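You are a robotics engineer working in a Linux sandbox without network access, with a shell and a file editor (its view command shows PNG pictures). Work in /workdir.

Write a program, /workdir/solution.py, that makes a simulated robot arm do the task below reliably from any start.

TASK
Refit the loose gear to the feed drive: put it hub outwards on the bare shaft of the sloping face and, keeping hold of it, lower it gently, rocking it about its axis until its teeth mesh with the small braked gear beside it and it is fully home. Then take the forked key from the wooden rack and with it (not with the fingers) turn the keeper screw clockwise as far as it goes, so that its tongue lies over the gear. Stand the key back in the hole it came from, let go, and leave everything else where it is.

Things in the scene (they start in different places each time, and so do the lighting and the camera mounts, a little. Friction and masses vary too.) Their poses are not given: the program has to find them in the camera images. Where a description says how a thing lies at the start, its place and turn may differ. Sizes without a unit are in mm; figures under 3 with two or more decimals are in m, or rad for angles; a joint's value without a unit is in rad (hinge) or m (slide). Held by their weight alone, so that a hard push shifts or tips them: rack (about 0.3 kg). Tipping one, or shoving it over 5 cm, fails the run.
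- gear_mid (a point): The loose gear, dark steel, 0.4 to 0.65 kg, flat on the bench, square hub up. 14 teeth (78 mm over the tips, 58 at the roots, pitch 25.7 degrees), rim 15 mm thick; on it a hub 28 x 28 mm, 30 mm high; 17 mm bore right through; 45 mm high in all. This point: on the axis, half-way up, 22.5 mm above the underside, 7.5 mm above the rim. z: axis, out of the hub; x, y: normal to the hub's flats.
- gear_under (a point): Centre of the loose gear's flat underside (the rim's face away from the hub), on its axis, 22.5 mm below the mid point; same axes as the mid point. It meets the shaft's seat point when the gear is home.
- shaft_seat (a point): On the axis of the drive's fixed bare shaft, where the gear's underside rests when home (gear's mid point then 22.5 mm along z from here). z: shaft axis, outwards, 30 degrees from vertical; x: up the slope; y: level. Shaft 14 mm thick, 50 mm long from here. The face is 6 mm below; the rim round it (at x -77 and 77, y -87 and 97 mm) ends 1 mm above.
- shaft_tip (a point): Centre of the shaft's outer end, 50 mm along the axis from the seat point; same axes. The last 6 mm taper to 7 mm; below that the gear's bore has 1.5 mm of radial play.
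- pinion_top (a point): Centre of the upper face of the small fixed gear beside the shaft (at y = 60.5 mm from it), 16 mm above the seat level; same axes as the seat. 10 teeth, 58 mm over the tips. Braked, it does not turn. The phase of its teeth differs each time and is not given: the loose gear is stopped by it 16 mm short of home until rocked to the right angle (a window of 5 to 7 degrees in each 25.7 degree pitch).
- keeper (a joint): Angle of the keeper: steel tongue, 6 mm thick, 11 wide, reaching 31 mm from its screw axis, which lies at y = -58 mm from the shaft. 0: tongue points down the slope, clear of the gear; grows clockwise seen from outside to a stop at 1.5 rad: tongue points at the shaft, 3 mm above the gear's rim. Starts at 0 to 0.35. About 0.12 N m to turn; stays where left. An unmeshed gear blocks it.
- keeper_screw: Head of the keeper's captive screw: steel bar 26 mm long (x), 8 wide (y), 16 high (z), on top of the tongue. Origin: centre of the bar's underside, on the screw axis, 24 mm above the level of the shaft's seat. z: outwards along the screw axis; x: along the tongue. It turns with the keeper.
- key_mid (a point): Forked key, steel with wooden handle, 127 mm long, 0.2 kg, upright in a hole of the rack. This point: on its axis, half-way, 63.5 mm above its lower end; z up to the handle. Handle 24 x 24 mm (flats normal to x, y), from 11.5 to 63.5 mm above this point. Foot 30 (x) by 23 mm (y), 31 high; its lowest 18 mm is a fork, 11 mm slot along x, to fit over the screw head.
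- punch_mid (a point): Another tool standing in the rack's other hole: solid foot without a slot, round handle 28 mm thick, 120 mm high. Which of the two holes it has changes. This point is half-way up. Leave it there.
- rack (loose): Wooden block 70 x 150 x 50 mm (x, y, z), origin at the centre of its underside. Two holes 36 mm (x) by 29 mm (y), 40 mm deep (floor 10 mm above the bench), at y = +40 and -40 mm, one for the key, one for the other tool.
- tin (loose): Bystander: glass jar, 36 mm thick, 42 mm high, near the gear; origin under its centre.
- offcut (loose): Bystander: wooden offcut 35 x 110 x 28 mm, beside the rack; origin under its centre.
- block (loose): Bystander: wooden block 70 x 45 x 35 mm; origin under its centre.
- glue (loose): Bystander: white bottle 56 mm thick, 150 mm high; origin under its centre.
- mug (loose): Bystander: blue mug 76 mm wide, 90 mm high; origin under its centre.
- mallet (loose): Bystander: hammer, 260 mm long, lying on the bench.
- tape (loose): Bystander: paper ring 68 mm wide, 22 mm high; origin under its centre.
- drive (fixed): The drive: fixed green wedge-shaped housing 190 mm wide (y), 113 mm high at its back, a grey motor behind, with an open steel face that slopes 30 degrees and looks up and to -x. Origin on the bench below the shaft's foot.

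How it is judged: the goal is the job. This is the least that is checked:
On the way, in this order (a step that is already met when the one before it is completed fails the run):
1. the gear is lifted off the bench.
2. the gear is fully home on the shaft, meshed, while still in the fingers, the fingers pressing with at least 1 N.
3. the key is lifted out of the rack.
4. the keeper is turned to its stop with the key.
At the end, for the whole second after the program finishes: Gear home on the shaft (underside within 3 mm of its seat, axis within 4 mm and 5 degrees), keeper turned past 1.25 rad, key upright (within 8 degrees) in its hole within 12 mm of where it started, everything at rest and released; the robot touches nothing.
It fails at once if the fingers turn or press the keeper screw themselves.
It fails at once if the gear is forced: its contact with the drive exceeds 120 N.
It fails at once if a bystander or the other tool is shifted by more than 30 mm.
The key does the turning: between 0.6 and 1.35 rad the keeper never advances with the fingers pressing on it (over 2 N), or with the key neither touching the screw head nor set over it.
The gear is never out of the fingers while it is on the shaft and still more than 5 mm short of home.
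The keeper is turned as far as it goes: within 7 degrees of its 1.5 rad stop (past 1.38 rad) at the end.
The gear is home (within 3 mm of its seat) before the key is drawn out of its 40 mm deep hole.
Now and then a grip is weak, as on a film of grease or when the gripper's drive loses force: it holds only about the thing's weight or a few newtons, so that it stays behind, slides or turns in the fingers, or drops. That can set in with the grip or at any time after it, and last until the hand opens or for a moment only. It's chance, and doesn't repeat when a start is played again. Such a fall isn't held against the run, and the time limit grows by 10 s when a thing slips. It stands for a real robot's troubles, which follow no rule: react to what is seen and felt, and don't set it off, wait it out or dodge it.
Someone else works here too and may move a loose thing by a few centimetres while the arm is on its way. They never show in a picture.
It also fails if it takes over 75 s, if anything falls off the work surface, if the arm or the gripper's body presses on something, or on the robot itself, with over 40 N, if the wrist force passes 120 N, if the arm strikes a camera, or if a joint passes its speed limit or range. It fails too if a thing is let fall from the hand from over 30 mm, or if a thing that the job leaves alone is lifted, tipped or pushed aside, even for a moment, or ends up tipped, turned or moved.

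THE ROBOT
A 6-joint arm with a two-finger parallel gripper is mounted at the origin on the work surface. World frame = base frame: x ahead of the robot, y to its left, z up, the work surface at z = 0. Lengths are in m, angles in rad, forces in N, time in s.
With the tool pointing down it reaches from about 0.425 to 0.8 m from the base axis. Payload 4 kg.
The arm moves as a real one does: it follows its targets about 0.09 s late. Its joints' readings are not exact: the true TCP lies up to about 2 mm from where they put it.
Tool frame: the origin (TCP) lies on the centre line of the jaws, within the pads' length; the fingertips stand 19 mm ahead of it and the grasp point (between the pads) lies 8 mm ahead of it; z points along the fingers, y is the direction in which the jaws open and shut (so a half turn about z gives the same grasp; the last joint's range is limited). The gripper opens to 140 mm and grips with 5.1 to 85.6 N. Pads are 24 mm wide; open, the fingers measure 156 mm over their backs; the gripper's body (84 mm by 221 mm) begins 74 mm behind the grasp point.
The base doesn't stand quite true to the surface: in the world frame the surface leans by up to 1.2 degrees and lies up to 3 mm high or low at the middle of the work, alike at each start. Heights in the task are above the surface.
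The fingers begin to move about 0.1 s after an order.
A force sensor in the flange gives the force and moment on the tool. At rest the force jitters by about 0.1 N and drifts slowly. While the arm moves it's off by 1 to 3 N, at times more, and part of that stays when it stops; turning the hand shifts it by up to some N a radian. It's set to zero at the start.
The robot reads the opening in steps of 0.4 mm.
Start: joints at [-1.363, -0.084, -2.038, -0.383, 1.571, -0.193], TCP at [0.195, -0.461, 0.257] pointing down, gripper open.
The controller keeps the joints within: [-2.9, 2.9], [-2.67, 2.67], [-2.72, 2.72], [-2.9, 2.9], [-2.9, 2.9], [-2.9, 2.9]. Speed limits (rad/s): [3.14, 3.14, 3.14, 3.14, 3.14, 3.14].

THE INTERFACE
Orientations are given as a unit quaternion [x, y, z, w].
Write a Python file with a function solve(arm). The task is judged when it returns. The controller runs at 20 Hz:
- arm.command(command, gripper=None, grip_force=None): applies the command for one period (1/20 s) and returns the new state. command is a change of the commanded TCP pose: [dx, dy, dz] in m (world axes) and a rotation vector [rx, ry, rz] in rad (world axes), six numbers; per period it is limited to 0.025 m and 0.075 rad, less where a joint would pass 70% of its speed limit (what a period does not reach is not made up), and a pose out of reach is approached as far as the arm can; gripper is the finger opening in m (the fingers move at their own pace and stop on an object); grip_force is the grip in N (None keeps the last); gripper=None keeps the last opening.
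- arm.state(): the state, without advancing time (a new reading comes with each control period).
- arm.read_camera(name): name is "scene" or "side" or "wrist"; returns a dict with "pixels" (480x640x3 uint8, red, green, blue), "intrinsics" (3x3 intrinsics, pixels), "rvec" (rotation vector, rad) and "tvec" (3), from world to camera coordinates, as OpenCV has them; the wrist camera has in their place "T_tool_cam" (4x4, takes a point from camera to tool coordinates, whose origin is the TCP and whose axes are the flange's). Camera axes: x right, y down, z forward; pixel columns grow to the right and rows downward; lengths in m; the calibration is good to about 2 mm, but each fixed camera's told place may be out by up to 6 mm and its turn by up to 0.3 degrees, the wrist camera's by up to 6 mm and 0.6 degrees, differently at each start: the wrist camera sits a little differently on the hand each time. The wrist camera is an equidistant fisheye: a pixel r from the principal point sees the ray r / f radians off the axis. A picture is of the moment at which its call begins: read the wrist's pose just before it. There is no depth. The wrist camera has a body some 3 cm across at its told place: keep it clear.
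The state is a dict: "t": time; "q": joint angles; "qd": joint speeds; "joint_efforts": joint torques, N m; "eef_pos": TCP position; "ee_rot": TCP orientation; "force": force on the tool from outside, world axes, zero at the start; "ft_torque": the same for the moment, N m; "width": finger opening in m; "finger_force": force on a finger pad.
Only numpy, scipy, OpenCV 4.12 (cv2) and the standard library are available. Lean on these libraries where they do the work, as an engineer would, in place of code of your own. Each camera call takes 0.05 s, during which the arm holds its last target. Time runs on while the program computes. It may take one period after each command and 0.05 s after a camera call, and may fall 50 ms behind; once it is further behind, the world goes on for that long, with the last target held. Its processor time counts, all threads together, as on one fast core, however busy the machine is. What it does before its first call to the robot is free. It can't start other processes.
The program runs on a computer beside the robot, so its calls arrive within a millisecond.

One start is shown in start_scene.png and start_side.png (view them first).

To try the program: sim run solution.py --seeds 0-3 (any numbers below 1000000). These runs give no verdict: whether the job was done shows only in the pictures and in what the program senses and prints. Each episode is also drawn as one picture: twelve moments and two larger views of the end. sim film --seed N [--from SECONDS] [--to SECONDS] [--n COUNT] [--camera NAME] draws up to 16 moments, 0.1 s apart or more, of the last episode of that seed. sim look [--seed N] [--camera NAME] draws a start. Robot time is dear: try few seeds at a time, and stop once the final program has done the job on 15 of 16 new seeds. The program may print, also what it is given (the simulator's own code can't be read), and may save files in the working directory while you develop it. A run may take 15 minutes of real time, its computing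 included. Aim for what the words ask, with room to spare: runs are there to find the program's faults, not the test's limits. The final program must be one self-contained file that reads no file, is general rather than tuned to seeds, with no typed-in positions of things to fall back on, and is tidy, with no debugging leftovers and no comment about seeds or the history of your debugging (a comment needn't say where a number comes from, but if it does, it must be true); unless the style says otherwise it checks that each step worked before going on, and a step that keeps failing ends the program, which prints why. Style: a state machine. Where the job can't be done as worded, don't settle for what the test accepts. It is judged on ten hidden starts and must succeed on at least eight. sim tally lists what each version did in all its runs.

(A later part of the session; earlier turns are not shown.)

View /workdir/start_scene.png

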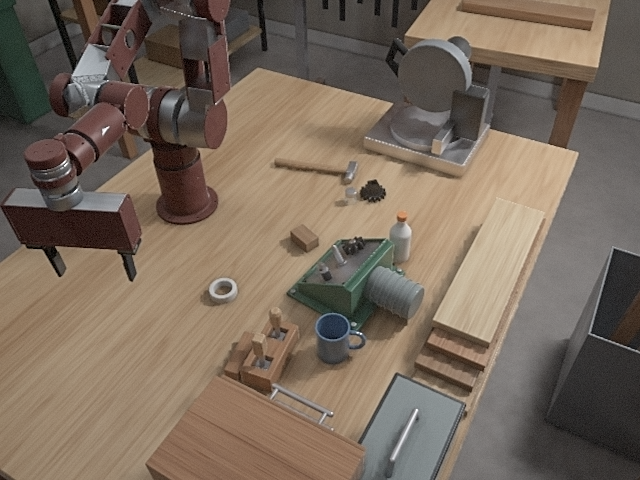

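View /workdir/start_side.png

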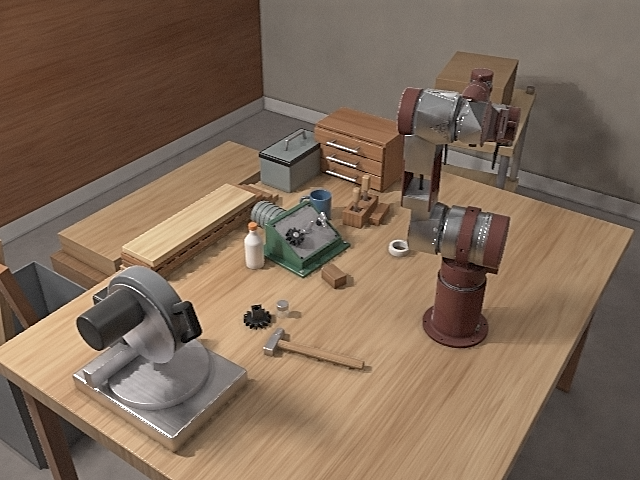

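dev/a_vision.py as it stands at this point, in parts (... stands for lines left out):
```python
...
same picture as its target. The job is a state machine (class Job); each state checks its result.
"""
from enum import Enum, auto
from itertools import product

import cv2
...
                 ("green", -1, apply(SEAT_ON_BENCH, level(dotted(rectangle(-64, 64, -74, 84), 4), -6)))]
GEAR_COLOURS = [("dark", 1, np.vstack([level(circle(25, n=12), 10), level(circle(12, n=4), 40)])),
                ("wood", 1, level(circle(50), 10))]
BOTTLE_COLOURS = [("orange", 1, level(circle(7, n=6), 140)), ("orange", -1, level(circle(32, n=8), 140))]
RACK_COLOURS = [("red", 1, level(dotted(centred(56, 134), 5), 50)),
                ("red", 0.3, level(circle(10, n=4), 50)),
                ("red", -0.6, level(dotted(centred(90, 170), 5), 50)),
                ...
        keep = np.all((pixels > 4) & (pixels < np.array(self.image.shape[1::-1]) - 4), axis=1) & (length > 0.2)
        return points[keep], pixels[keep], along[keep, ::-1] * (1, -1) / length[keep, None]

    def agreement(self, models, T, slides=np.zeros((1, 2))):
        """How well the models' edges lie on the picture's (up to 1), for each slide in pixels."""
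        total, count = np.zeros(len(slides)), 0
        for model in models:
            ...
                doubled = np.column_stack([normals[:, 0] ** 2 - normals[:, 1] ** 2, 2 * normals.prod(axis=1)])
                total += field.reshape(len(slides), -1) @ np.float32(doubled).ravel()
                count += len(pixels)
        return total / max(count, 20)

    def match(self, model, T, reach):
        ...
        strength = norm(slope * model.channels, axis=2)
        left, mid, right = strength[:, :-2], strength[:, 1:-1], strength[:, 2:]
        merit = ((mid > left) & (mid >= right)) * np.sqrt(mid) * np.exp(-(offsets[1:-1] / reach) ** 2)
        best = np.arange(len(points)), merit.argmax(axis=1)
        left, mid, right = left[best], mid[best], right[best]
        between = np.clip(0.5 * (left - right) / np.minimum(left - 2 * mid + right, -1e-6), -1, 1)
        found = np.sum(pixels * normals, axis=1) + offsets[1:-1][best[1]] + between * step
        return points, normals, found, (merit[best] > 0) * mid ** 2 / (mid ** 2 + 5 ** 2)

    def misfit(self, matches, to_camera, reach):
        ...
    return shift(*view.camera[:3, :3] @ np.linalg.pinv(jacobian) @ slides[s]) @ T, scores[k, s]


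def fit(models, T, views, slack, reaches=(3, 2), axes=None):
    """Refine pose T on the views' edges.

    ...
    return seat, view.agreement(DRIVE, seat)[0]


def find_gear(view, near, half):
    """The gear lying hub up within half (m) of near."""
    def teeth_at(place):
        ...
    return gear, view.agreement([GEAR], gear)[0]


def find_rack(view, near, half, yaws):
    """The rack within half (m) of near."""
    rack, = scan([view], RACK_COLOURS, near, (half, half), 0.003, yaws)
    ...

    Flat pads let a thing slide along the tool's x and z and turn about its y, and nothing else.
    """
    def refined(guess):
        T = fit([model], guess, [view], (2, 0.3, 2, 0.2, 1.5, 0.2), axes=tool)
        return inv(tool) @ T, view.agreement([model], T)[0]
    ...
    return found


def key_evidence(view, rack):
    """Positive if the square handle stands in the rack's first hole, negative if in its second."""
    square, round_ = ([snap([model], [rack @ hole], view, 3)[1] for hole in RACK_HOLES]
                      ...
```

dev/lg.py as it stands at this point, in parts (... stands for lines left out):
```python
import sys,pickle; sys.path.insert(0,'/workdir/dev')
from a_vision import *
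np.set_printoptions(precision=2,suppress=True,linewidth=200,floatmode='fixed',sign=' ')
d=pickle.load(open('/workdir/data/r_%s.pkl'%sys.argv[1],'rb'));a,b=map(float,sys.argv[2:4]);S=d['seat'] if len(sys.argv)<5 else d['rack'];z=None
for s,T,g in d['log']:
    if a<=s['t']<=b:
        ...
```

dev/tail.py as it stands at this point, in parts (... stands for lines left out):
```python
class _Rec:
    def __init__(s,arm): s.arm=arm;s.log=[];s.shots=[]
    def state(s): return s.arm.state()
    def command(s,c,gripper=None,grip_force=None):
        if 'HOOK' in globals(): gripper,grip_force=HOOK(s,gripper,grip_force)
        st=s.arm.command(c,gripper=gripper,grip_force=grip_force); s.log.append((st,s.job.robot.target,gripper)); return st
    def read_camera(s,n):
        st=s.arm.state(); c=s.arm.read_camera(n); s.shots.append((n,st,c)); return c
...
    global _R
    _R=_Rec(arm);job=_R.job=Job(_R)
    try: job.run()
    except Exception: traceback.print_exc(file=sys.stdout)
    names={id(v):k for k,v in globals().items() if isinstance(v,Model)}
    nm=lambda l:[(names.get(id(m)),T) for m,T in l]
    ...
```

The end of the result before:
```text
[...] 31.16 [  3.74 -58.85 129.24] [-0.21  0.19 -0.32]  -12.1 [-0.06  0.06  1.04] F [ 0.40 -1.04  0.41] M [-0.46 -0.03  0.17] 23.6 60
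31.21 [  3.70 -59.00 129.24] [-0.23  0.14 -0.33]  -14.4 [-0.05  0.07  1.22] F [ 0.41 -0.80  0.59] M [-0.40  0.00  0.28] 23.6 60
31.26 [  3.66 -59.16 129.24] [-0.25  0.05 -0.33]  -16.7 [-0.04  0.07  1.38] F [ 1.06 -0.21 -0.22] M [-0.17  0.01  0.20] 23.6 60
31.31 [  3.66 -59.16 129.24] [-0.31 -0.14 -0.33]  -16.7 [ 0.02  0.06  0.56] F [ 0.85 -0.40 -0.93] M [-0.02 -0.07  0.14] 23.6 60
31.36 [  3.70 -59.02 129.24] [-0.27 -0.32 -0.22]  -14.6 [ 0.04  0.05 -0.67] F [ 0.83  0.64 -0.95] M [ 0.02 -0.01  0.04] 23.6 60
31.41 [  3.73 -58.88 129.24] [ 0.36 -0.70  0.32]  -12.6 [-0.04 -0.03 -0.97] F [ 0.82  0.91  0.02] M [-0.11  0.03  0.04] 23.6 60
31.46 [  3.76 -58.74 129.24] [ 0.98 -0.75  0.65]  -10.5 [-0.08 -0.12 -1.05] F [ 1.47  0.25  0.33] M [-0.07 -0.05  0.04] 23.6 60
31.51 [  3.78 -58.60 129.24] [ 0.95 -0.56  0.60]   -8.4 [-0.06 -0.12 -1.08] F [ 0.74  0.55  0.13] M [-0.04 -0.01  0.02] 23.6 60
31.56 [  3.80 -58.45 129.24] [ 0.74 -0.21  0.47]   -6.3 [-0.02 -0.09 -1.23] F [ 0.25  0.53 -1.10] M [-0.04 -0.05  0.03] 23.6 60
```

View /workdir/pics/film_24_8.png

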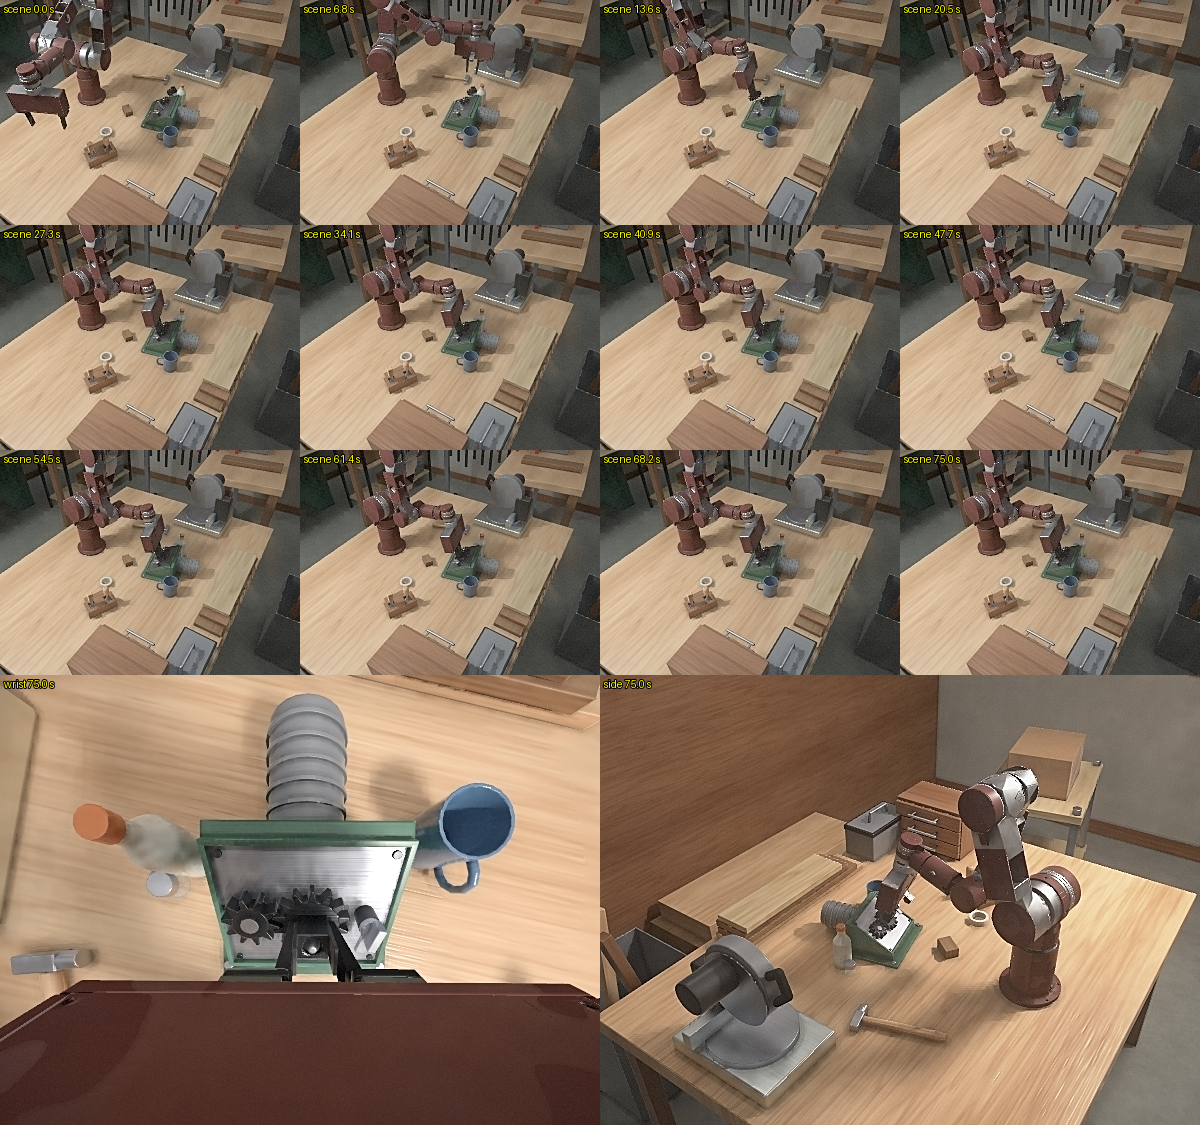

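```bash
cd /workdir; python3 - <<'E'
s=open('dev/a_vision.py').read()
a=s.index("    def refined(guess):");b=s.index("def key_evidence")
s=s[:a]+'''    def refined(guess, slack):
        T = fit([model], guess, [view], (slack, 0.3, slack, 0.2, 0.7 * slack, 0.2), axes=tool)
        return inv(tool) @ T, view.agreement([model], T)[0]

    kept = refined(snap([model], [tool @ grip], view, 2, across=1)[0], 2)
    if kept[1] > 0.5:
        return kept
    guesses = [tool @ shift(z=slide * MM) @ pitch(angle * DEG) @ grip
               for slide in (0, 12, 26) for angle in np.arange(-42, 43, 3)]
    guess, _ = snap([model], guesses, view, 25, across=1)
    slipped = refined(guess, 6)
    return slipped if slipped[1] > kept[1] + 0.04 else kept


'''+s[b:]
open('dev/a_vision.py','w').write(s)
E
cat > dev/t9.py <<'E'
import sys; sys.path.insert(0,'dev')
import a_vision as A
from a_vision import *; from dv import *; import pickle,glob,time
np.set_printoptions(precision=1,suppress=True,linewidth=200)
rng=np.random.default_rng(0);res={'KEY':[],'GEAR':[]}
for k in ('3720','4430','3478','7954','9585','4189'):
    d=pickle.load(open('data/r_%s.pkl'%k,'rb'))
    for t,i,cam,b,it in [x for x in d['dbg'] if x[0]=='held'][:10]:
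        n,s,c=d['shots'][i];tool=pose(s["eef_pos"], Rotation.from_quat(s["ee_rot"]).as_rotvec())
        v=View(c,cam,[(getattr(A,m),T) for m,T in b]);M=getattr(A,it[0][0]);G=inv(tool)@it[0][1]
        for j in range(3):
            dz,a=[(0,0),(rng.uniform(5,28),0),(rng.uniform(0,15),rng.uniform(-30,30))][j]
            prior=inv(shift(z=dz*MM)@pitch(a*DEG))@G
            t0=time.time();g,sc=find_held(M,v,tool,prior);e=g@inv(G)
            res[it[0][0]].append((j,dz,a,sc,norm((g-G)[:3,3])*1e3,turn_of(e)[1]/DEG,time.time()-t0,(g-G)[0,3]*1e3))
for k,r in res.items():
    r=np.array(r)
    for j in range(3):
        q=r[r[:,0]==j];print(k,j,len(q),'err mm pct',np.percentile(q[:,4],[50,80,90,100]),'deg',np.percentile(abs(q[:,5]),[50,90,100]),'t %.2f'%q[:,6].mean())
    np.set_printoptions(precision=2);print(r[r[:,4]>5])
E
OMP_NUM_THREADS=1 python3 dev/t9.py
```

```text
KEY 0 42 err mm pct [0.4 0.8 1.1 1.6] deg [0.1 0.2 0.6] t 0.04
KEY 1 42 err mm pct [ 5.6 19.6 27.6 41.2] deg [ 0.4  8.7 26.3] t 0.11
KEY 2 42 err mm pct [ 3.1 15.  29.5 48.5] deg [ 0.7 13.8 26.8] t 0.12
[[  1.    20.83   0.     0.24  34.64 -15.72   0.11 -19.25]
 [  2.     7.88 -11.39   0.55   5.95   0.09   0.11   2.2 ]
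 [  1.    13.23   0.     0.47  34.06 -15.21   0.1  -30.14]
 [  2.     5.07  -6.5    0.17  10.99   6.46   0.11  10.51]
 [  1.     6.93   0.     0.59   6.     0.55   0.01   2.38]
 [  2.    13.15 -26.49   0.37  27.76 -12.44   0.13 -24.78]
 [  1.     9.59   0.     0.59   8.42   0.56   0.01   2.91]
 [  2.     9.44  25.63   0.37  48.04 -26.03   0.1  -37.76]
 [  1.    14.78   0.     0.42  26.92  -9.43   0.12 -26.89]
 [  2.     1.72  13.74   0.34  30.24 -13.49   0.11 -27.09]
 [  2.     3.88 -15.5    0.53  12.6    7.39   0.12   5.43]
 [  1.    11.63   0.     0.51   9.38  -0.03   0.01   2.01]
 [  2.     8.41 -12.69   0.68  48.5  -26.84   0.11 -47.49]
 [  1.    27.06   0.     0.2   27.66   0.04   0.1   -1.03]
 [  1.    26.71   0.     0.18  26.79   0.39   0.1   -1.17]
 [  2.     5.71  -4.21   0.75  44.28 -23.09   0.1  -41.19]
 [  2.     7.66  -9.34   0.51   5.35   0.67   0.1   -1.09]
 [  1.     9.08   0.     0.6    6.68  -0.07   0.01   1.88]
 [  1.    23.59   0.     0.61   5.26   0.69   0.11  -1.09]
 [  1.    20.07   0.     0.13  19.33   0.19   0.17   0.88]
 [  2.     5.73 -10.47   0.21  17.76  10.35   0.16  16.28]
 [  1.    13.06   0.     0.45  10.89  -0.04   0.12   1.34]
 [  2.     6.59   5.3    0.45   7.15   0.32   0.11   1.78]
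 [  2.    13.48 -24.84   0.47   6.6   -2.93   0.13   0.21]
 [  1.    20.52   0.     0.46   7.09   0.22   0.14   1.64]
 [  1.     6.7    0.     0.45   5.89  -0.11   0.13   1.14]
 [  1.     8.14   0.     0.41   6.24  -0.83   0.13   0.8 ]
 [  2.     0.07 -10.62   0.54   5.97   0.85   0.13  -1.09]
 [  1.     8.98   0.     0.41   6.04   0.91   0.13  -0.97]
 [  2.    14.71   4.47   0.26  14.62  -5.33   0.11  -7.52]
 [  1.    25.44   0.     0.57   6.78  -1.64   0.12   0.05]
 [  1.    18.61   0.     0.23  19.67  -0.84   0.12  -2.87]
 [  2.     9.19   6.65   0.15  15.08  -5.91   0.11 -11.24]
 [  1.    14.84   0.     0.24  40.63 -26.29   0.12 -34.04]
 [  2.    14.13 -14.29   0.19  28.16  13.8    0.12  21.14]
 [  2.     7.73  19.96   0.68   5.63   0.72   0.11  -1.13]
 [  1.    15.11   0.     0.29  41.23 -26.15   0.12 -35.32]
 [  1.    22.53   0.     0.29  22.92  -0.76   0.11  -3.07]
 [  1.     8.5    0.     0.6    6.47  -0.21   0.01   1.64]
 [  2.     2.92  16.8    0.19  29.68 -16.46   0.12 -28.9 ]]
GEAR 0 18 err mm pct [0.16 0.27 0.32 0.58] deg [0.07 0.25 0.64] t 0.17
GEAR 1 18 err mm pct [0.79 2.74 4.55 9.95] deg [ 0.15  6.6  27.21] t 0.20
GEAR 2 18 err mm pct [ 0.47  1.95  6.65 10.21] deg [ 0.29 20.42 29.3 ] t 0.21
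[[  2.    14.59  23.4    0.4    6.36 -20.61   0.18  -5.68]
 [  2.     7.69  25.75   0.29  10.21 -29.3    0.19  -6.13]
 [  1.    20.41   0.     0.3    9.95 -27.21   0.2   -5.49]
 [  1.    13.48   0.     0.4    6.56 -20.38   0.22  -5.39]
 [  2.     5.82 -20.11   0.39   7.33 -20.34   0.22  -4.65]]
```

```bash
cd /workdir; python3 - <<'E'
s=open('dev/a_vision.py').read()
a=s.index("def snap(");b=s.index("def fit(models")
s=s[:a]+'''def ranked(models, guesses, view, radius, across=None, least=20):
    """The guesses, each slid by up to radius pixels to where its edges agree best; best first, with scores."""
    slides = slides_within(radius, across)
    scores = np.array([view.agreement(models, T, slides, least) for T in guesses])
    for k in np.argsort(-scores.max(axis=1)):
        # Turn the slide in the picture into a shift across the line of sight.
        centre = apply(inv(view.camera) @ guesses[k], models[0].points.mean(axis=0))
        jacobian = (view.project(centre + MM * np.eye(3)) - view.project(centre)).T / MM
        slide = np.linalg.pinv(jacobian) @ slides[scores[k].argmax()]
        yield shift(*view.camera[:3, :3] @ slide) @ guesses[k], scores[k].max()


def snap(models, guesses, view, radius, across=None):
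    return next(ranked(models, guesses, view, radius, across))


def best(findings):
    """The (pose, score) pair with the highest score."""
    return max(findings, key=lambda finding: finding[1])


'''+s[b:]
s=s.replace('''slides=np.zeros((1, 2))):
        """How well the models' edges lie on the picture's (up to 1), for each slide in pixels."""''','''slides=np.zeros((1, 2)), least=20):
        """How well the models' edges lie on the picture's (up to 1), for each slide in pixels.

        If fewer than least edge points show, the missing ones count as disagreeing.
        """''').replace("max(count, 20)","max(count, least)")
s=s.replace("from itertools import product","from itertools import islice, product")
s=s.replace("best = np.arange(len(points)), merit","peak = np.arange(len(points)), merit").replace("left[best], mid[best], right[best]","left[peak], mid[peak], right[peak]").replace("[best[1]]","[peak[1]]").replace("merit[best]","merit[peak]")
a=s.index("    def refined(guess, slack):");b=s.index("def key_evidence")
s=s[:a]+'''    least = 0.9 * len(view.edges(model, tool @ grip)[0])

    def refined(guess, slack):
        T = fit([model], guess, [view], (slack, 0.3, slack, 0.2, 0.7 * slack, 0.2), axes=tool)
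        return inv(tool) @ T, view.agreement([model], T, least=least)[0]

    kept = refined(snap([model], [tool @ grip], view, 2, across=1)[0], 2)
    if kept[1] > 0.48:
        return kept
    guesses = [tool @ shift(z=slide * MM) @ pitch(angle * DEG) @ grip
               for slide in (0, 10, 20, 30) for angle in np.arange(-36, 37, 3)]
    slipped = best(refined(T, 5) for T, _ in islice(ranked([model], guesses, view, 12, 1, least), 3))
    return slipped if slipped[1] > kept[1] + 0.04 else kept


def seen_shift(model, before, after, eye):
    """How far (m) a model has moved across the line of sight from eye, where a camera is keenest."""
    start, end = apply(before, model.points), apply(after, model.points)
    sight = (start - eye) / norm(start - eye, axis=1, keepdims=True)
    return norm(np.cross(end - start, sight), axis=1).max()


def find_fallen_key(view, ground, half, template):
    """The key lying on any of its sides on the xy plane of ground, within half (m) of its origin."""
    def sides_at(place):
        return [place @ spin(a * DEG) @ lying for a in range(-8, 9, 2) for lying in KEY_LYING]

    places = scan([view], template, ground, (half, half), 0.004, np.arange(0, 360, 8) * DEG, count=2)
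    guesses = [T for place in places for T, _ in islice(ranked([KEY], sides_at(place), view, 12, least=80), 2)]
    keys = [fit([KEY], T, [view], (3, 3, 3, 3, 3, 2)) for T in guesses]
    return best((T, view.agreement([KEY], T, least=80)[0]) for T in keys)


'''+s[b:]
a=s.index("def find_gear(");b=s.index("def find_rack")
s=s[:a]+'''def with_hub(view, gear, slack):
    """The gear's whole pose, and how well it agrees, from a pose that has only its teeth right."""
    gear = fit([GEAR_TEETH], gear, [view], slack)
    angle, _ = best_angle(GEAR_HUB, gear, [view], np.arange(7) * GEAR_PITCH)
    gear = fit([GEAR], gear @ spin(angle), [view], slack, (2,))
    return gear, view.agreement([GEAR], gear, least=150)[0]


def find_flat_gear(view, near, half):
    """The gear lying flat, hub up, within half (m) of near."""
    places = scan([view], GEAR_COLOURS, near, (half, half), 0.003, count=2)
    guesses = [place @ spin(a) for place in places for a in np.arange(6) * GEAR_PITCH / 6]
    return with_hub(view, snap([GEAR_TEETH], guesses, view, 8)[0], (3, 3, 3, 0.5, 0.5, 3))


def find_tilted_gear(view, place):
    """The gear at place with its hub roughly along place's z, perhaps propped up on one side."""
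    guesses = [place @ shift(z=39 * MM * np.sin(tilt)) @ spin(way) @ pitch(tilt) @ spin(phase - way)
               for tilt, ways in ((0, 1), (12 * DEG, 6), (24 * DEG, 12), (36 * DEG, 12))
               for way in np.arange(ways) * 2 * np.pi / ways for phase in np.arange(4) * GEAR_PITCH / 4]
    return best(with_hub(view, T, (4, 4, 10, 6, 6, 3)) for T, _ in islice(ranked([GEAR_TEETH], guesses, view, 12), 4))


'''+s[b:]
s=s.replace('''RACK_COLOURS = [''','''KEY_LYING = [pose((-63.5 * MM, 0, 12 * MM), (0, np.pi / 2, 0)) @ spin(np.pi / 2),
             pose((-63.5 * MM, 0, 15.5 * MM), (0, np.pi / 2 + 0.04, 0))]
KEY_STEEL = np.vstack([level(dotted(rectangle(-44, -36, -8, 8), 2), 20), level([(x, 0) for x in range(-28, 5, 6)], 20)])
KEY_WOOD = level(dotted(rectangle(18, 58, -6, 6), 3), 20)
KEY_SURROUND = level([(x, y) for x in (-50, -22, -10, 2, 25, 50) for y in (-23, 23)] + [(-75, 0), (75, 0)], 10)
KEY_ON_BENCH_COLOURS = [("grey", 1, KEY_STEEL), ("wood", 0.5, KEY_WOOD), ("grey", -1, KEY_SURROUND)]
KEY_ON_DRIVE_COLOURS = [("grey", 0.5, KEY_STEEL), ("wood", 1, KEY_WOOD), ("wood", -0.5, KEY_SURROUND)]
RACK_COLOURS = [''',1)
open('dev/a_vision.py','w').write(s)

s=open('dev/b_job.py').read()
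# ---- feeler
a=s.index("        self.pressed_for = 0.0\n\n    @property\n    def force")
s=s.replace("        self.pressed_for = 0.0\n\n    @property\n    def force","        self.restart()\n\n    def restart(self):\n        self.pressed_for, self.free_for = 0.0, np.inf\n        self.deadline = self.robot.time + 12\n\n    @property\n    def force")
s=s.replace("        self.command[2] += rise\n        self.pressed_for = 0.0\n","        self.command[2] += rise\n        self.restart()\n")
a=s.index("    def step(self, speed, push, deadband");b=s.index("# ---------------------------------------------------------------- the job")
s=s[:a]+'''    def step(self, speed, push=None, deadband=3.0):
        """One period of feeding in at speed (out if negative); on contact, press with push instead."""
        force = self.force
        if norm(force) > 60 or self.robot.time > self.deadline:
            self.command[2] = self.height
            self.robot.step(self.robot.tool)
            self.restart()
            raise Trouble("the held thing is jammed")
        excess = np.sign(force[:2]) * np.maximum(abs(force[:2]) - deadband, 0)
        self.command[:2] += np.clip(0.04 * MM * excess, -0.5 * MM, 0.5 * MM)
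        self.command[:2] = np.clip(self.command[:2], -6 * MM, 6 * MM)
        feed = speed * PERIOD
        if push:
            self.free_for = 0.0 if force[2] > 0.55 * push else self.free_for + PERIOD
            if self.free_for < 0.22:
                self.pressed_for += PERIOD * (self.free_for == 0)
                feed = min(feed, 0.012 * MM * (push - force[2]))
            else:
                self.pressed_for = 0.0
        self.command[2] -= feed
        self.robot.step(self.frame @ shift(*self.command + self.sway) @ spin(self.turn) @ inv(self.grip))


'''+s[b:]
s=s.replace("feeler.step(0, 1, deadband=7)","feeler.step(0, deadband=7)").replace("feeler.step(-0.04, 20, deadband=7)","feeler.step(-0.04, deadband=7)")
s=s.replace("feeler.step(0.012 if feeler.height < 22 * MM else 0.03, 8)","feeler.step(0.01 if feeler.height < 21 * MM else 0.03, 8)").replace("if feeler.height < 22 * MM:\n","if feeler.height < 21 * MM:\n")
s=s.replace("feeler.step(0.02 if feeler.height > 5 * MM else 0.008, 8)","feeler.step(0.02 if feeler.height > 4 * MM else 0.006, 8)")
s=s.replace("feeler.pressed_for < (7 if","feeler.pressed_for < (8 if")

# ---- slips
a=s.index("    def grip_is_sound");b=s.index("    def update_seat")
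s=s[:a]+'''    def grip_is_sound(self, view):
        """Measure the held thing's pose in the hand; False once it has slipped or been pressed weakly."""
        robot = self.robot
        grip, score = find_held(self.held, view, robot.tool, self.grip)
        grip = squared(grip, self.hold)
        eye = robot.mount[:3, 3]
        # Changes below a millimetre are the picture's noise, which must not add up from look to look.
        if score > 0.2 and seen_shift(self.held, self.grip, grip, eye) > 1 * MM:
            self.grip = grip
        slip = seen_shift(self.held, self.first_grip, self.grip, eye)
        DBG('held',view,[(self.held,self.robot.tool@grip)],score,(grip@self.hold)[:3,3]*1e3,turn_of(grip@self.hold)[1]/DEG,'shift',seen_shift(self.held, self.first_grip, grip, eye)*1e3,self.robot.state['finger_force'],self.robot.width*1e3)
        return (slip < (3.5 if self.held is GEAR else 2.5) * MM and abs(robot.width - robot.held_width) < 1.5 * MM
                and robot.state["finger_force"] > GRIP_FORCE / 2)

'''+s[b:]
s=s.replace("self.grip = squared(inv(robot.tool) @ place, hold)","self.grip = self.first_grip = squared(inv(robot.tool) @ place, hold)")
s=s.replace("        self.grip = None            # its pose in the tool frame, as last seen\n","        self.grip = None            # its pose in the tool frame, as last seen\n        self.first_grip = None      # and as it was taken\n")
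s=s.replace("self.drive = self.seat = self.gear = self.rack = self.bottle = None","self.drive = self.seat = self.gear = self.key = self.rack = self.bottle = None\n        self.gear_spot = None       # where the gear lay on the bench\n        self.gear_leads = []        # further places where it may be")
s=s.replace("        self.hole = None            # the key's hole, in the rack's frame\n","        self.hole = None            # the key's pose in its hole, in the rack's frame\n")
s=s.replace('''                if isinstance(trouble, Dropped):
                    state = State.SEARCH_GEAR if self.held is GEAR else State.SEARCH_KEY
                else:
                    state = trouble.next_state or state
''','''                if not isinstance(trouble, Dropped):
                    state = trouble.next_state or state
                elif self.held is GEAR:
                    self.gear, state = self.held_pose(), State.SEARCH_GEAR
                else:
                    self.key, state = self.held_pose(), State.SEARCH_KEY
''')
s=s.replace("    SEARCH_KEY = auto()\n","    SEARCH_KEY = auto()\n    RETRIEVE_KEY = auto()\n")

# ---- gear
a=s.index("    def find_gear(self):");b=s.index("    def gear_home")
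s=s[:a]+'''    def find_gear(self):
        robot = self.robot
        self.rise()
        robot.opening = 0.06
        robot.move(overhead(self.gear, FINGERS_CLEAR + max(self.gear[2, 3], 0) / 2, bearing_of(self.gear)) @ shift(0.03))
        view = robot.look()
        on_drive = self.gear[2, 3] > 0.025
        ground = self.gear if on_drive else upright(self.gear)
        gear, score = (None, 0) if on_drive else find_flat_gear(view, ground, 0.08)
        if score < 0.35:
            place, = scan([view], GEAR_COLOURS[:1] + [("dark", -1, GEAR_COLOURS[1][2])], ground, (0.03, 0.03), 0.003)
            gear, score = best([(gear, score), find_tilted_gear(view, place)])
        DBG('gear',view,[(GEAR,gear)],score,gear[:3,3]*1e3,tilt_of(gear)/DEG,(gear-self.gear)[:2,3]*1e3)
        if score < 0.26:
            if self.gear_leads:
                self.gear = self.gear_leads.pop(0)
                raise Trouble("the gear is not there; trying the next place")
            raise Trouble("the gear is not where it seemed to be, or not hub up", State.SEARCH_GEAR)
        self.gear = gear
        if gear[2, 3] < 6 * MM and tilt_of(gear) < 3 * DEG:
            self.gear_spot = gear
        self.views.append(view)
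        return State.PICK_GEAR

    def gear_on_shaft(self):
        place = inv(self.seat) @ self.gear
        return norm(place[:2, 3]) < 5 * MM and place[2, 3] < 45 * MM and tilt_of(place) < 10 * DEG

    def plan_gear_grasp(self):
        """The grasp that is within reach at both ends, has room, and leans and twists least."""
        def cost(option):
            quarter, lean = option
            pick = self.gear @ gear_grasp(quarter, lean)
            work = [self.seat @ shift(z=h) @ gear_grasp(0, lean) for h in (0, GEAR_HOVER)]
            hard = strain([pick, self.gear @ shift(z=0.05) @ gear_grasp(quarter, lean), raised(pick, 0.21), *work])
            if hard > 1:
                return np.inf
            return 100 * hard + crowding(self.views, self.bottle, pick) + 2 * abs(lean) + 0.3 * abs(joints_at(pick)[5])

        option=min(product(range(4), LEANS), key=cost)
        DBG('plan',None,[],option,cost(option),[round(crowding(self.views,self.bottle,self.gear@gear_grasp(k,0)),2) for k in range(4)])
        return gear_grasp(*option)

    def pick_gear(self):
        robot = self.robot
        hold = self.plan_gear_grasp()
        slack = (3, 3, 2, 0.5, 0.5, 2) if self.gear is self.gear_spot else (4, 4, 5, 4, 4, 3)
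        robot.opening = 0.05
        robot.move(raised(self.gear @ shift(z=40 * MM) @ hold, FINGERS_CLEAR - 0.02))
        for height, speed in ((40 * MM, 0.3), (0, 0.12)):
            robot.move(self.gear @ shift(z=height) @ hold, speed, limit=12)
            view = robot.look()
            gear, score = track([GEAR], self.gear, view, slack, 8)
            DBG('gear',view,[(GEAR,gear)],score,gear[:3,3]*1e3,tilt_of(gear)/DEG)
            if score < 0.26:
                raise Trouble("the gear has been moved", State.FIND_GEAR)
            self.gear = gear
        self.take(GEAR, self.gear, hold, 28 * MM, State.FIND_GEAR)
        if self.gear_on_shaft():
            start = (inv(self.seat) @ self.gear)[2, 3] + 2 * MM
            self.carry(self.gear_home() @ shift(z=start))
            self.feeler = Feeler(robot, self.gear_home(), self.grip, start)
            return State.MESH_GEAR
        robot.move(shift(z=15 * MM) @ robot.target)
        if not self.grip_is_sound(robot.look()):
            raise Trouble("the gear slips as it is lifted", State.SET_GEAR_DOWN)
        return State.CARRY_GEAR

'''+s[b:]
s=s.replace("        if norm(self.held_pose()[:3, 3] - hover[:3, 3]) > 0.05:\n            self.rise(CLEAR + 0.04)\n","        if norm(self.held_pose()[:3, 3] - hover[:3, 3]) > 0.01:\n            self.carry(raised(self.held_pose(), CLEAR))\n")
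s=s.replace("if score > 0.22 and (inv(self.seat)","if score > 0.26 and (inv(self.seat)")
a=s.index("    def set_gear_down");b=s.index("    # ---- the key")
s=s[:a]+'''    def set_gear_down(self):
        """Put a slipping gear back on the bench, to take it afresh."""
        robot, spot = self.robot, self.gear_spot
        if norm(self.held_pose()[:2, 3] - spot[:2, 3]) > 0.03:
            self.carry(raised(self.held_pose(), 0.14))
            self.carry(raised(spot, CLEAR), arch=0.03, speed=0.35)
            self.carry(raised(spot, 0.035), speed=0.25)
            self.grip_is_sound(robot.look())
            self.carry(raised(spot, 0.012))
        start = (inv(spot) @ self.held_pose())[2, 3]
        if start > 3 * MM:
            feeler = Feeler(robot, spot, self.grip, start)
            while not feeler.pressed_for and feeler.height > -2 * MM:
                feeler.step(0.015, 6)
        self.gear = spot
        robot.open(0.05)
        return State.FIND_GEAR

    def look_for_lost(self, place):
        """Open the hand and look down on place from high up."""
        self.robot.opening = 0.12
        self.rise(0.26)
        self.robot.move(overhead(place, 0.26, bearing_of(place)) @ shift(0.04))
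        return self.robot.look()

    def search_gear(self):
        """List the places that look like the gear, on the bench and on the drive's face, likeliest first."""
        view = self.look_for_lost(self.gear)
        leads = scan(self.robot.fixed_views() + [view], GEAR_COLOURS, *WORKSPACE, 0.005, count=3)
        leads += scan([view], GEAR_COLOURS, upright(self.gear), (0.2, 0.2), 0.005, count=2)
        leads = [T for T in leads if norm(T[:2, 3] - self.drive[:2, 3]) > 0.1]
        leads += scan([view], GEAR_ON_DRIVE_COLOURS, self.seat, (0.09, 0.09), 0.004, count=2)
        scored = [(T, snap([GEAR_TEETH], [T @ spin(a) for a in np.arange(4) * GEAR_PITCH / 4], view, 10)[1])
                  for T in leads]
        DBG('lost',view,[(GEAR_TEETH,T) for T in leads],[((T[:3,3]*1e3).round(),round(s,2)) for T,s in scored])
        self.gear, *self.gear_leads = [T for T, _ in sorted(scored, key=lambda lead: -lead[1])][:3]
        return State.FIND_GEAR

'''+s[b:]
s=s.replace('GEAR_COLOURS[:1] + [("dark", -1, GEAR_COLOURS[1][2])]','GEAR_ON_DRIVE_COLOURS if on_drive else GEAR_COLOURS')

# ---- key
a=s.index("    def turn_keeper");b=s.index("    def lift_key_off")
s=s[:a]+'''    def turn_keeper(self):
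        """Turn clockwise until the moment rises at the stop, then ease off and lift the key away."""
        feeler, rate = self.feeler, 0.0
        for _ in range(3):
            feeler.step(0, deadband=7)
        to_stop = KEEPER_STOP + FORK_PLAY - self.keeper_angle
        running, stopped = feeler.torque, False
        while not stopped and -feeler.turn < to_stop + 0.2:
            near_stop = -feeler.turn > to_stop - 0.13
            rate = max(rate - 0.2, 0.3) if near_stop else min(rate + 0.15, 0.8)
            feeler.turn -= rate * PERIOD
            running += 0.08 * (feeler.torque - running)
            feeler.step(0, deadband=7)
            stopped = feeler.torque - running > (0.28 if near_stop else 0.7)
        self.keeper_closed = stopped and near_stop
        DBG('turned',None,[],self.keeper_angle-feeler.turn,self.keeper_angle-yaw_of(feeler.place),feeler.torque,running,feeler.force,feeler.command*1e3,self.keeper_closed)
        for feeler.turn in np.linspace(feeler.turn, yaw_of(feeler.place) + FORK_PLAY, 6):
            feeler.step(0, deadband=7)
        self.lift_key_off()
        return State.CHECK_KEEPER

'''+s[b:]
a=s.index("    def check_keeper");b=s.index("def solve")
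s=s[:a]+'''    def check_keeper(self):
        """See that the key has come away and that the tongue lies over the gear."""
        robot = self.robot
        if not self.grip_is_sound(robot.look()):
            if (inv(self.key_on_screw(0)) @ self.held_pose())[2, 3] < 18 * MM:
                self.key = self.held_pose()
                raise Trouble("the key has stayed on the screw head", State.SEARCH_KEY)
            if self.keeper_closed:
                return State.RETURN_KEY
        robot.move(self.drive_viewpoint(0.18))
        view = robot.look()
        sound = self.grip_is_sound(view)
        self.update_seat(view, (GEAR_BULK, self.seat), (KEY, self.held_pose()))
        self.keeper_angle = self.read_keeper(view, KEEPER_STOP + 0.1)
        self.keeper_closed = self.keeper_angle > KEEPER_STOP - 0.08
        if not self.keeper_closed:
            raise Trouble(f"the keeper is {KEEPER_STOP - self.keeper_angle:.2f} rad short of its stop",
                          State.CARRY_KEY if sound else State.RETURN_KEY)
        return State.RETURN_KEY

    def return_key(self):
        robot = self.robot
        self.carry(raised(self.held_pose(), 0.145))
        self.carry(raised(self.rack @ self.hole, CLEAR - 0.01), arch=0.03)
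        view = robot.look()
        self.grip_is_sound(view)
        view.blockers += [(KEY, self.held_pose()), (TOOL_BULK, self.rack @ spin(np.pi) @ self.hole)]
        rack, score = track([RACK, RACK_MOUTHS], self.rack, view, (1.5, 1.5, 0.5, 0.1, 0.1, 0.7))
        d=inv(self.rack)@rack
        DBG('rack',view,[(RACK,rack),(RACK_MOUTHS,rack)],score,d[:3,3]*1e3,yaw_of(d)/DEG)
        if score > 0.4:
            self.rack = rack
        else:
            self.look_at_rack(0.28)
            self.carry(raised(self.rack @ self.hole, CLEAR - 0.01))
        self.carry(self.rack @ self.hole @ shift(z=75 * MM), speed=0.3, limit=12)
        sound = self.grip_is_sound(robot.look())
        self.carry(self.rack @ self.hole @ shift(z=(46 if sound else 54) * MM), speed=0.3, limit=12)
        return State.STAND_KEY

    def stand_key(self):
        """Lower the key to the floor of its hole, wiggling it if it lands on the edge, and let go."""
        robot = self.robot
        hole = self.rack @ self.hole
        feeler = Feeler(robot, hole, self.grip, (inv(hole) @ self.held_pose())[2, 3])
        stuck = 0.0
        while feeler.height > 26 * MM and stuck < 3:
            stuck += PERIOD if feeler.pressed_for or stuck else 0
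            feeler.sway = 2.5 * MM * stuck * np.array([np.cos(6 * stuck), np.sin(6 * stuck), 0])
            feeler.step(0.04 if feeler.height < 35 * MM else 0.018, 4.5, deadband=1.5)
        while feeler.pressed_for < 0.1 and feeler.height > -8 * MM:
            feeler.step(0.04 if feeler.height > 7 * MM else 0.012, 5, deadband=1.5)
        DBG('stood',None,[],feeler.place[:3,3]*1e3,feeler.command*1e3,feeler.force,stuck)
        view = robot.look(settle=False)
        view.blockers.append((RACK_WALLS, self.rack))
        self.grip_is_sound(view)
        if (inv(hole) @ self.held_pose())[2, 3] > 20 * MM:
            raise Trouble("the key does not go into its hole", State.RETURN_KEY)
        robot.open(0.046)
        robot.move(shift(z=0.07) @ robot.target, 0.3)
        if tilt_of(robot.target @ FLIP) > 42 * DEG:
            return State.FIND_KEY
        self.key, score = self.track_key_in_rack(hole, 9)
        if score < 0.3:
            raise Trouble("the key does not seem to stand in its hole", State.FIND_KEY)
        return State.DONE if self.keeper_closed else State.PICK_KEY

    def search_key(self):
        """Look for a lost key: in its hole, standing on the screw head, or lying on the bench or the drive."""
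        robot = self.robot
        robot.open(0.05)
        screw = self.key_on_screw(0)
        if norm((self.rack @ self.hole - self.key)[:2, 3]) < 0.02 and not self.key_missed:
            return State.FIND_KEY
        view = self.look_for_lost(self.key)
        self.update_seat(view, (GEAR_BULK, self.seat))
        view.blockers.pop()
        findings = [find_fallen_key(view, upright(self.key), 0.25, KEY_ON_BENCH_COLOURS),
                    find_fallen_key(view, self.seat, 0.1, KEY_ON_DRIVE_COLOURS)]
        if norm((screw - self.key)[:3, 3]) < 0.07:
            guesses = [self.seat @ SCREW_AXIS @ pitch(-tilt * DEG) @ spin(yaw_of(inv(self.seat) @ self.key) + turn * DEG)
                       for tilt in range(0, 21, 3) for turn in (-8, 0, 8)]
            findings.append(track([KEY], snap([KEY], guesses, view, 6)[0], view, (2, 2, 2, 3, 3, 3), 1))
        self.key, score = best(findings)
        DBG('lost',view,[(KEY,self.key)],[((T[:3,3]*1e3).round(),round(tilt_of(T)/DEG),round(s,2)) for T,s in findings])
        if score < 0.3:
            self.key, = scan(robot.fixed_views(), KEY_ON_BENCH_COLOURS, *WORKSPACE, 0.005, np.arange(0, 360, 15) * DEG)
            raise Trouble("the key is nowhere to be seen")
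        self.views.append(view)
        return State.RETRIEVE_KEY

    def plan_key_retrieval(self):
        """A grasp of the fallen key, clear of the ground, with which it can be stood in its hole."""
        def hold_for(quarter, lean):
            hold = grasp(KEY_GRASP_HEIGHT + 4 * MM, quarter, lean)
            return hold @ shift(z=-6 * MM * abs(np.sin(lean)))

        def cost(option):
            quarter, lean, flip = option
            hold = hold_for(quarter, lean)
            pick, put = self.key @ hold, self.rack @ self.hole @ spin(flip) @ hold
            hard = strain([pick, pick @ shift(z=-0.05), raised(pick, 0.2), put, shift(z=CLEAR) @ put])
            if hard > 1 or tilt_of(pick @ FLIP) > 50 * DEG:
                return np.inf
            other_tool = (self.rack @ spin(np.pi) @ self.hole)[:3, 3]
            room = apply(put, HAND_ROOM)
            in_the_way = np.any((norm(room[:, :2] - other_tool[:2], axis=1) < 0.03) & (room[:, 2] < 0.15))
            return (100 * hard + 10 * in_the_way + sum(crowding(self.views, self.bottle, T) for T in (pick, put))
                    + abs(lean) + tilt_of(pick @ FLIP) + 0.3 * (abs(joints_at(pick)[5]) + abs(joints_at(put)[5])))

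        option = min(product(range(4), np.array([0, 25, -25, 50, -50, 65, -65]) * DEG, (0, np.pi)), key=cost)
        DBG('plan',None,[],option,cost(option))
        if cost(option) > 10:
            raise Trouble("the fallen key cannot be reached", State.SEARCH_KEY)
        self.hole = self.hole @ spin(option[2])
        return hold_for(*option[:2])

    def retrieve_key(self):
        robot = self.robot
        hold = self.plan_key_retrieval()
        robot.opening = 0.046
        back = shift(z=-0.055)
        robot.move(raised(self.key @ hold @ back, 0.22))
        for offset, speed in ((back, 0.3), (np.eye(4), 0.12)):
            robot.move(self.key @ hold @ offset, speed, limit=12)
            view = robot.look()
            self.key, score = track([KEY], self.key, view, (2, 2, 2, 1.5, 1.5, 1.5), 10)
            DBG('key',view,[(KEY,self.key)],score,self.key[:3,3]*1e3,tilt_of(self.key)/DEG)
            if score < 0.25:
                raise Trouble("the key is not where it seemed to be", State.SEARCH_KEY)
        self.take(KEY, self.key, hold, 24 * MM, State.SEARCH_KEY)
        if tilt_of(self.key) < 55 * DEG:
            self.carry(self.key @ shift(z=KEY_HOVER), speed=0.06)
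        self.rise(0.24)
        return State.RETURN_KEY


'''+s[b:]
s=s.replace('''            self.hole = RACK_HOLES[0 if evidence > 0 else 1]
        return State.PICK_KEY''','''            self.hole = RACK_HOLES[0 if evidence > 0 else 1]
            return State.PICK_KEY
        view.blockers.append((RACK_WALLS, self.rack))
        self.key, score = track([KEY], self.rack @ self.hole, view, (2, 2, 1, 1, 1, 3), 7)
        DBG('key',view,[(KEY,self.key)],score,(inv(self.rack@self.hole)@self.key)[:3,3]*1e3)
        self.key_missed = score < 0.35
        if self.key_missed:
            raise Trouble("the key is not in its hole", State.SEARCH_KEY)
        return State.DONE if self.keeper_closed else State.PICK_KEY''')
s=s.replace("        self.keeper_closed = False\n","        self.keeper_closed = self.key_missed = False\n")
s=s.replace("        best = min(product(range(4), LEANS, (0, np.pi)), key=cost)\n        DBG('plan',None,[],best,cost(best),","        option = min(product(range(4), LEANS, (0, np.pi)), key=cost)\n        DBG('plan',None,[],option,cost(option),").replace("quarter, lean, self.key_flip = best","quarter, lean, self.key_flip = option")
s=s.replace("        while feeler.pressed_for < 0.1 and feeler.height > -5 * MM:\n            feeler.step(0.025 if feeler.height > 5 * MM else 0.01, 6)","        while feeler.pressed_for < (0.1 if feeler.height < 5 * MM else 0.5) and feeler.height > -5 * MM:\n            feeler.step(0.025 if feeler.height > 5 * MM else 0.008, 6)")
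s=s.replace("feeler.step(0.015, 5)","feeler.step(0.012, 5)")
open('dev/b_job.py','w').write(s)
s=open('dev/a_vision.py').read()
s=s.replace('BOTTLE_COLOURS = [','GEAR_ON_DRIVE_COLOURS = [("dark", 1, level(circle(27, n=12), 10)), ("dark", -1, level(circle(48), 10))]\nBOTTLE_COLOURS = [')
open('dev/a_vision.py','w').write(s)
s=open('dev/tail.py').read()
s=s.replace("    except Exception: traceback.print_exc(file=sys.stdout)","    except BaseException: traceback.print_exc(file=sys.stdout)")
s=s.replace("    def command(s,c,gripper=None,grip_force=None):\n","    def command(s,c,gripper=None,grip_force=None):\n        if s.log and s.log[-1][0]['t']>84.5: raise RuntimeError('time')\n")
open('dev/tail.py','w').write(s)
E
grep -n "find_gear(view" dev/*.py; OMP_NUM_THREADS=1 python3 dev/t9.py | grep -E "KEY|GEAR"; time bash dev/go.sh 8,103 > /tmp/o.txt; grep -v -E "# (seat|closed)" /tmp/o.txt
```

```text
dev/run.py:513:def find_gear(view, near, half):
dev/run.py:998:        gear, score = find_gear(view, upright(self.gear), 0.08)
KEY 0 42 err mm pct [0.4 0.8 1.1 1.6] deg [0.1 0.2 0.6] t 0.07
KEY 1 42 err mm pct [ 3.   6.3  8.2 11.8] deg [0.4 1.  1.7] t 0.19
KEY 2 42 err mm pct [ 2.7  5.2  8.9 11.1] deg [0.6 1.5 1.9] t 0.22
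GEAR 0 18 err mm pct [0.16 0.27 0.32 0.58] deg [0.07 0.25 0.64] t 0.23
GEAR 1 18 err mm pct [0.37 1.48 1.98 2.03] deg [0.13 1.03 1.45] t 0.30
GEAR 2 18 err mm pct [0.33 0.69 0.84 1.43] deg [0.18 1.65 1.85] t 0.33
seed 8: ran (44.69 s, 1.84 s of it while the program computed)
  peaks (forces smoothed over 0.04 s; joint_speed as a share of its limit): {'wrist_N': 14.82, 'joint_speed': 0.49}
  printed:
      0.0 s  SURVEY
      3.4 s  STUDY_DRIVE
            # keeper 0.2 0.391
            # drive 0.614 [480.85  57.5   77.99] [1.86 5.33] 12.272 10.0 0.399
      4.4 s  FIND_GEAR
            # gear 0.463 [429.97 297.7   -0.35] 0.031 [4.97 2.7 ]
      6.1 s  PICK_GEAR
            # plan (0, 0.2792526803190927) 1.096 [0.0, 11.75, 0.0, 11.75]
            # gear 0.552 [429.02 298.45  -2.75] 0.227
            # gear 0.559 [429.04 298.43  -2.83] 0.364
            # held 0.532 [0.5 0.  0.5] -0.528 shift 0.256 59.992 27.588
     11.1 s  CARRY_GEAR
            # held 0.54 [0.56 0.   0.07] -0.41 shift 0.294 59.992 27.588
     14.6 s  START_GEAR
     16.3 s  MESH_GEAR
            # home [ 0.5  -0.18 -1.65] [-0.2   0.   -1.84] [-4.07  1.79 12.34] 0.324 2.0
            # held 0.456 [0.29 0.   0.77] -0.39 shift 0.207 59.992 27.588
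     19.1 s  RELEASE_GEAR
            # gearhome 0.505 [-2.2  -0.47 -1.4 ]
     20.3 s  FIND_KEY
            # rack 0.661 [ 358.91 -349.2    -2.58] -28.174 0.024
            # evidence -0.283
     22.4 s  PICK_KEY
            # plan (0, 0.5934119456780721, 0) 1.783 [0.03, 0.3, 0.03, 0.3]
            # key 0.646 [ 0.26  0.38 -1.8 ] [-0.46 -0.21 -0.17]
            # key 0.709 [ 0.48  0.99 -1.31] [-0.39 -0.36 -0.  ]
            # held 0.639 [-0.19  0.   -1.07] 1.005 shift 1.414 59.982 23.595
     25.8 s  CARRY_KEY
            # held 0.607 [ 0.01  0.   -1.13] 0.559 shift 0.927 59.982 23.595
     28.3 s  ENGAGE_KEY
            # engaged [ 1.36 -0.55  0.11] [ 0.    0.   -0.62] [-2.    1.38 16.48] 0.0
            # held 0.559 [ 0.02  0.   -1.19] 0.159 shift 0.386 59.992 23.595
     30.6 s  TURN_KEEPER
            # turned 1.703 1.678 0.968 0.603 [-9.67  2.22  0.71] [-0.32  0.    2.16] True
     34.1 s  CHECK_KEEPER
            # held 0.655 [-0.04  0.   -2.06] 0.333 shift 0.728 59.981 23.595
            # held 0.602 [ 0.47  0.   -1.62] 0.004 shift 0.602 59.982 23.595
            # keeper 1.55 0.458
     36.5 s  RETURN_KEY
            # held 0.691 [ 0.05  0.   -1.44] 0.349 shift 0.656 59.982 23.595
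            # rack 0.717 [-0.05 -0.5  -1.09] -0.015
            # held 0.635 [-0.22  0.   -0.76] 0.5 shift 0.662 59.982 23.595
     39.8 s  STAND_KEY
            # stood [ 1.28 -0.58  0.25] [-0.06  0.   -1.23] [-1.7   1.39 10.2 ] 0.0
            # held 0.613 [-0.28  0.   -0.78] 0.171 shift 0.161 59.987 23.595
            # key 0.589 [-0.32 -0.86 -1.62] [-0.37 -0.05 -0.1 ]
     43.3 s  done
    rec 3608
seed 103: ran (43.86 s, 2.11 s of it while the program computed)
  peaks (forces smoothed over 0.04 s; joint_speed as a share of its limit): {'wrist_N': 11.8, 'joint_speed': 0.47}
  printed:
      0.0 s  SURVEY
      2.7 s  STUDY_DRIVE
            # keeper 0.075 0.385
            # drive 0.508 [496.97  30.99  78.1 ] [-0.08 -0.17] 15.153 5.0 0.392
      4.0 s  FIND_GEAR
            # gear 0.416 [447.13 370.69  -1.3 ] 0.144 [ 2.13 -4.31]
      5.9 s  PICK_GEAR
            # plan (3, 0.2792526803190927) 0.842 [0.02, 0.0, 0.02, 0.0]
            # gear 0.564 [446.76 370.55  -2.5 ] 0.558
            # gear 0.588 [446.18 371.07  -3.17] 0.735
            # held 0.523 [-0.68  0.    1.04] -0.087 shift 0.157 59.999 27.588
     10.4 s  CARRY_GEAR
            # held 0.443 [-0.79  0.    0.91] 0.309 shift 0.133 59.998 27.588
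     12.9 s  START_GEAR
     15.1 s  MESH_GEAR
            # home [-0.36 -0.81 -1.62] [ 0.    0.   -1.84] [ 1.94  2.32 12.52] 0.486 2.0
            # held 0.297 [-1.19  0.    1.79] 0.27 shift 0.232 60.0 27.588
     17.9 s  RELEASE_GEAR
            # gearhome 0.379 [-2.06  0.15 -1.28]
     19.3 s  FIND_KEY
            # rack 0.721 [ 441.35 -296.02   -2.35] -176.361 0.066
            # rack 0.649 [ 441.89 -294.96   -1.35] -176.441 0.001
            # evidence -0.412
     22.0 s  PICK_KEY
            # plan (2, 0.3839724354387525, 3.141592653589793) 1.202 [0.08, 0.06, 0.12, 0.03]
            # key 0.617 [ 0.07  0.81 -1.38] [ 0.2  -0.01  0.73]
            # key 0.63 [ 0.34  0.3  -1.65] [-0.04  0.35  1.45]
            # held 0.628 [-0.87 -0.   -0.6 ] 1.257 shift 1.31 59.977 23.595
     25.3 s  CARRY_KEY
            # held 0.507 [-0.03 -0.   -1.75] 1.415 shift 2.186 59.977 23.595
     27.4 s  ENGAGE_KEY
            # engaged [-1.26  1.01  0.46] [ 0.    0.   -0.32] [ 0.69 -1.44 11.92] 0.0
            # held 0.488 [-0.05 -0.   -0.28] -0.002 shift 0.416 59.982 23.595
     29.7 s  TURN_KEEPER
            # turned 1.713 1.689 0.789 0.499 [2.65 0.7  0.78] [0.   0.   1.93] True
     33.4 s  CHECK_KEEPER
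            # held 0.652 [-1.27 -0.    1.65] 0.645 shift 0.404 59.977 23.595
            # held 0.506 [ 0.7  -0.   -1.61] 0.044 shift 0.923 59.978 23.595
            # keeper 1.575 0.456
     35.8 s  RETURN_KEY
            # held 0.593 [-0.4  -0.   -0.21] 0.413 shift 0.55 59.977 23.595
            # rack 0.682 [-0.13  0.66 -0.15] 0.067
            # held 0.587 [-0.91 -0.    0.91] 0.648 shift 0.587 59.978 23.595
     38.9 s  STAND_KEY
            # stood [-1.69  1.64 -0.81] [ 0.   -0.05 -2.84] [ 1.28 -1.89 10.53] 0.0
            # held 0.605 [ 0.21 -0.   -1.  ] 0.109 shift 0.607 59.982 23.595
            # key 0.595 [-0.99  1.79 -1.28] [0.3  0.01 0.73]
     42.5 s  done
    rec 7954
seed 8 drawn, picture: /workdir/pics/film_26_8.png
seed 103 drawn, picture: /workdir/pics/film_26_103.png
2 run

real	1m34.646s
user	0m0.035s
sys	0m0.018s
```

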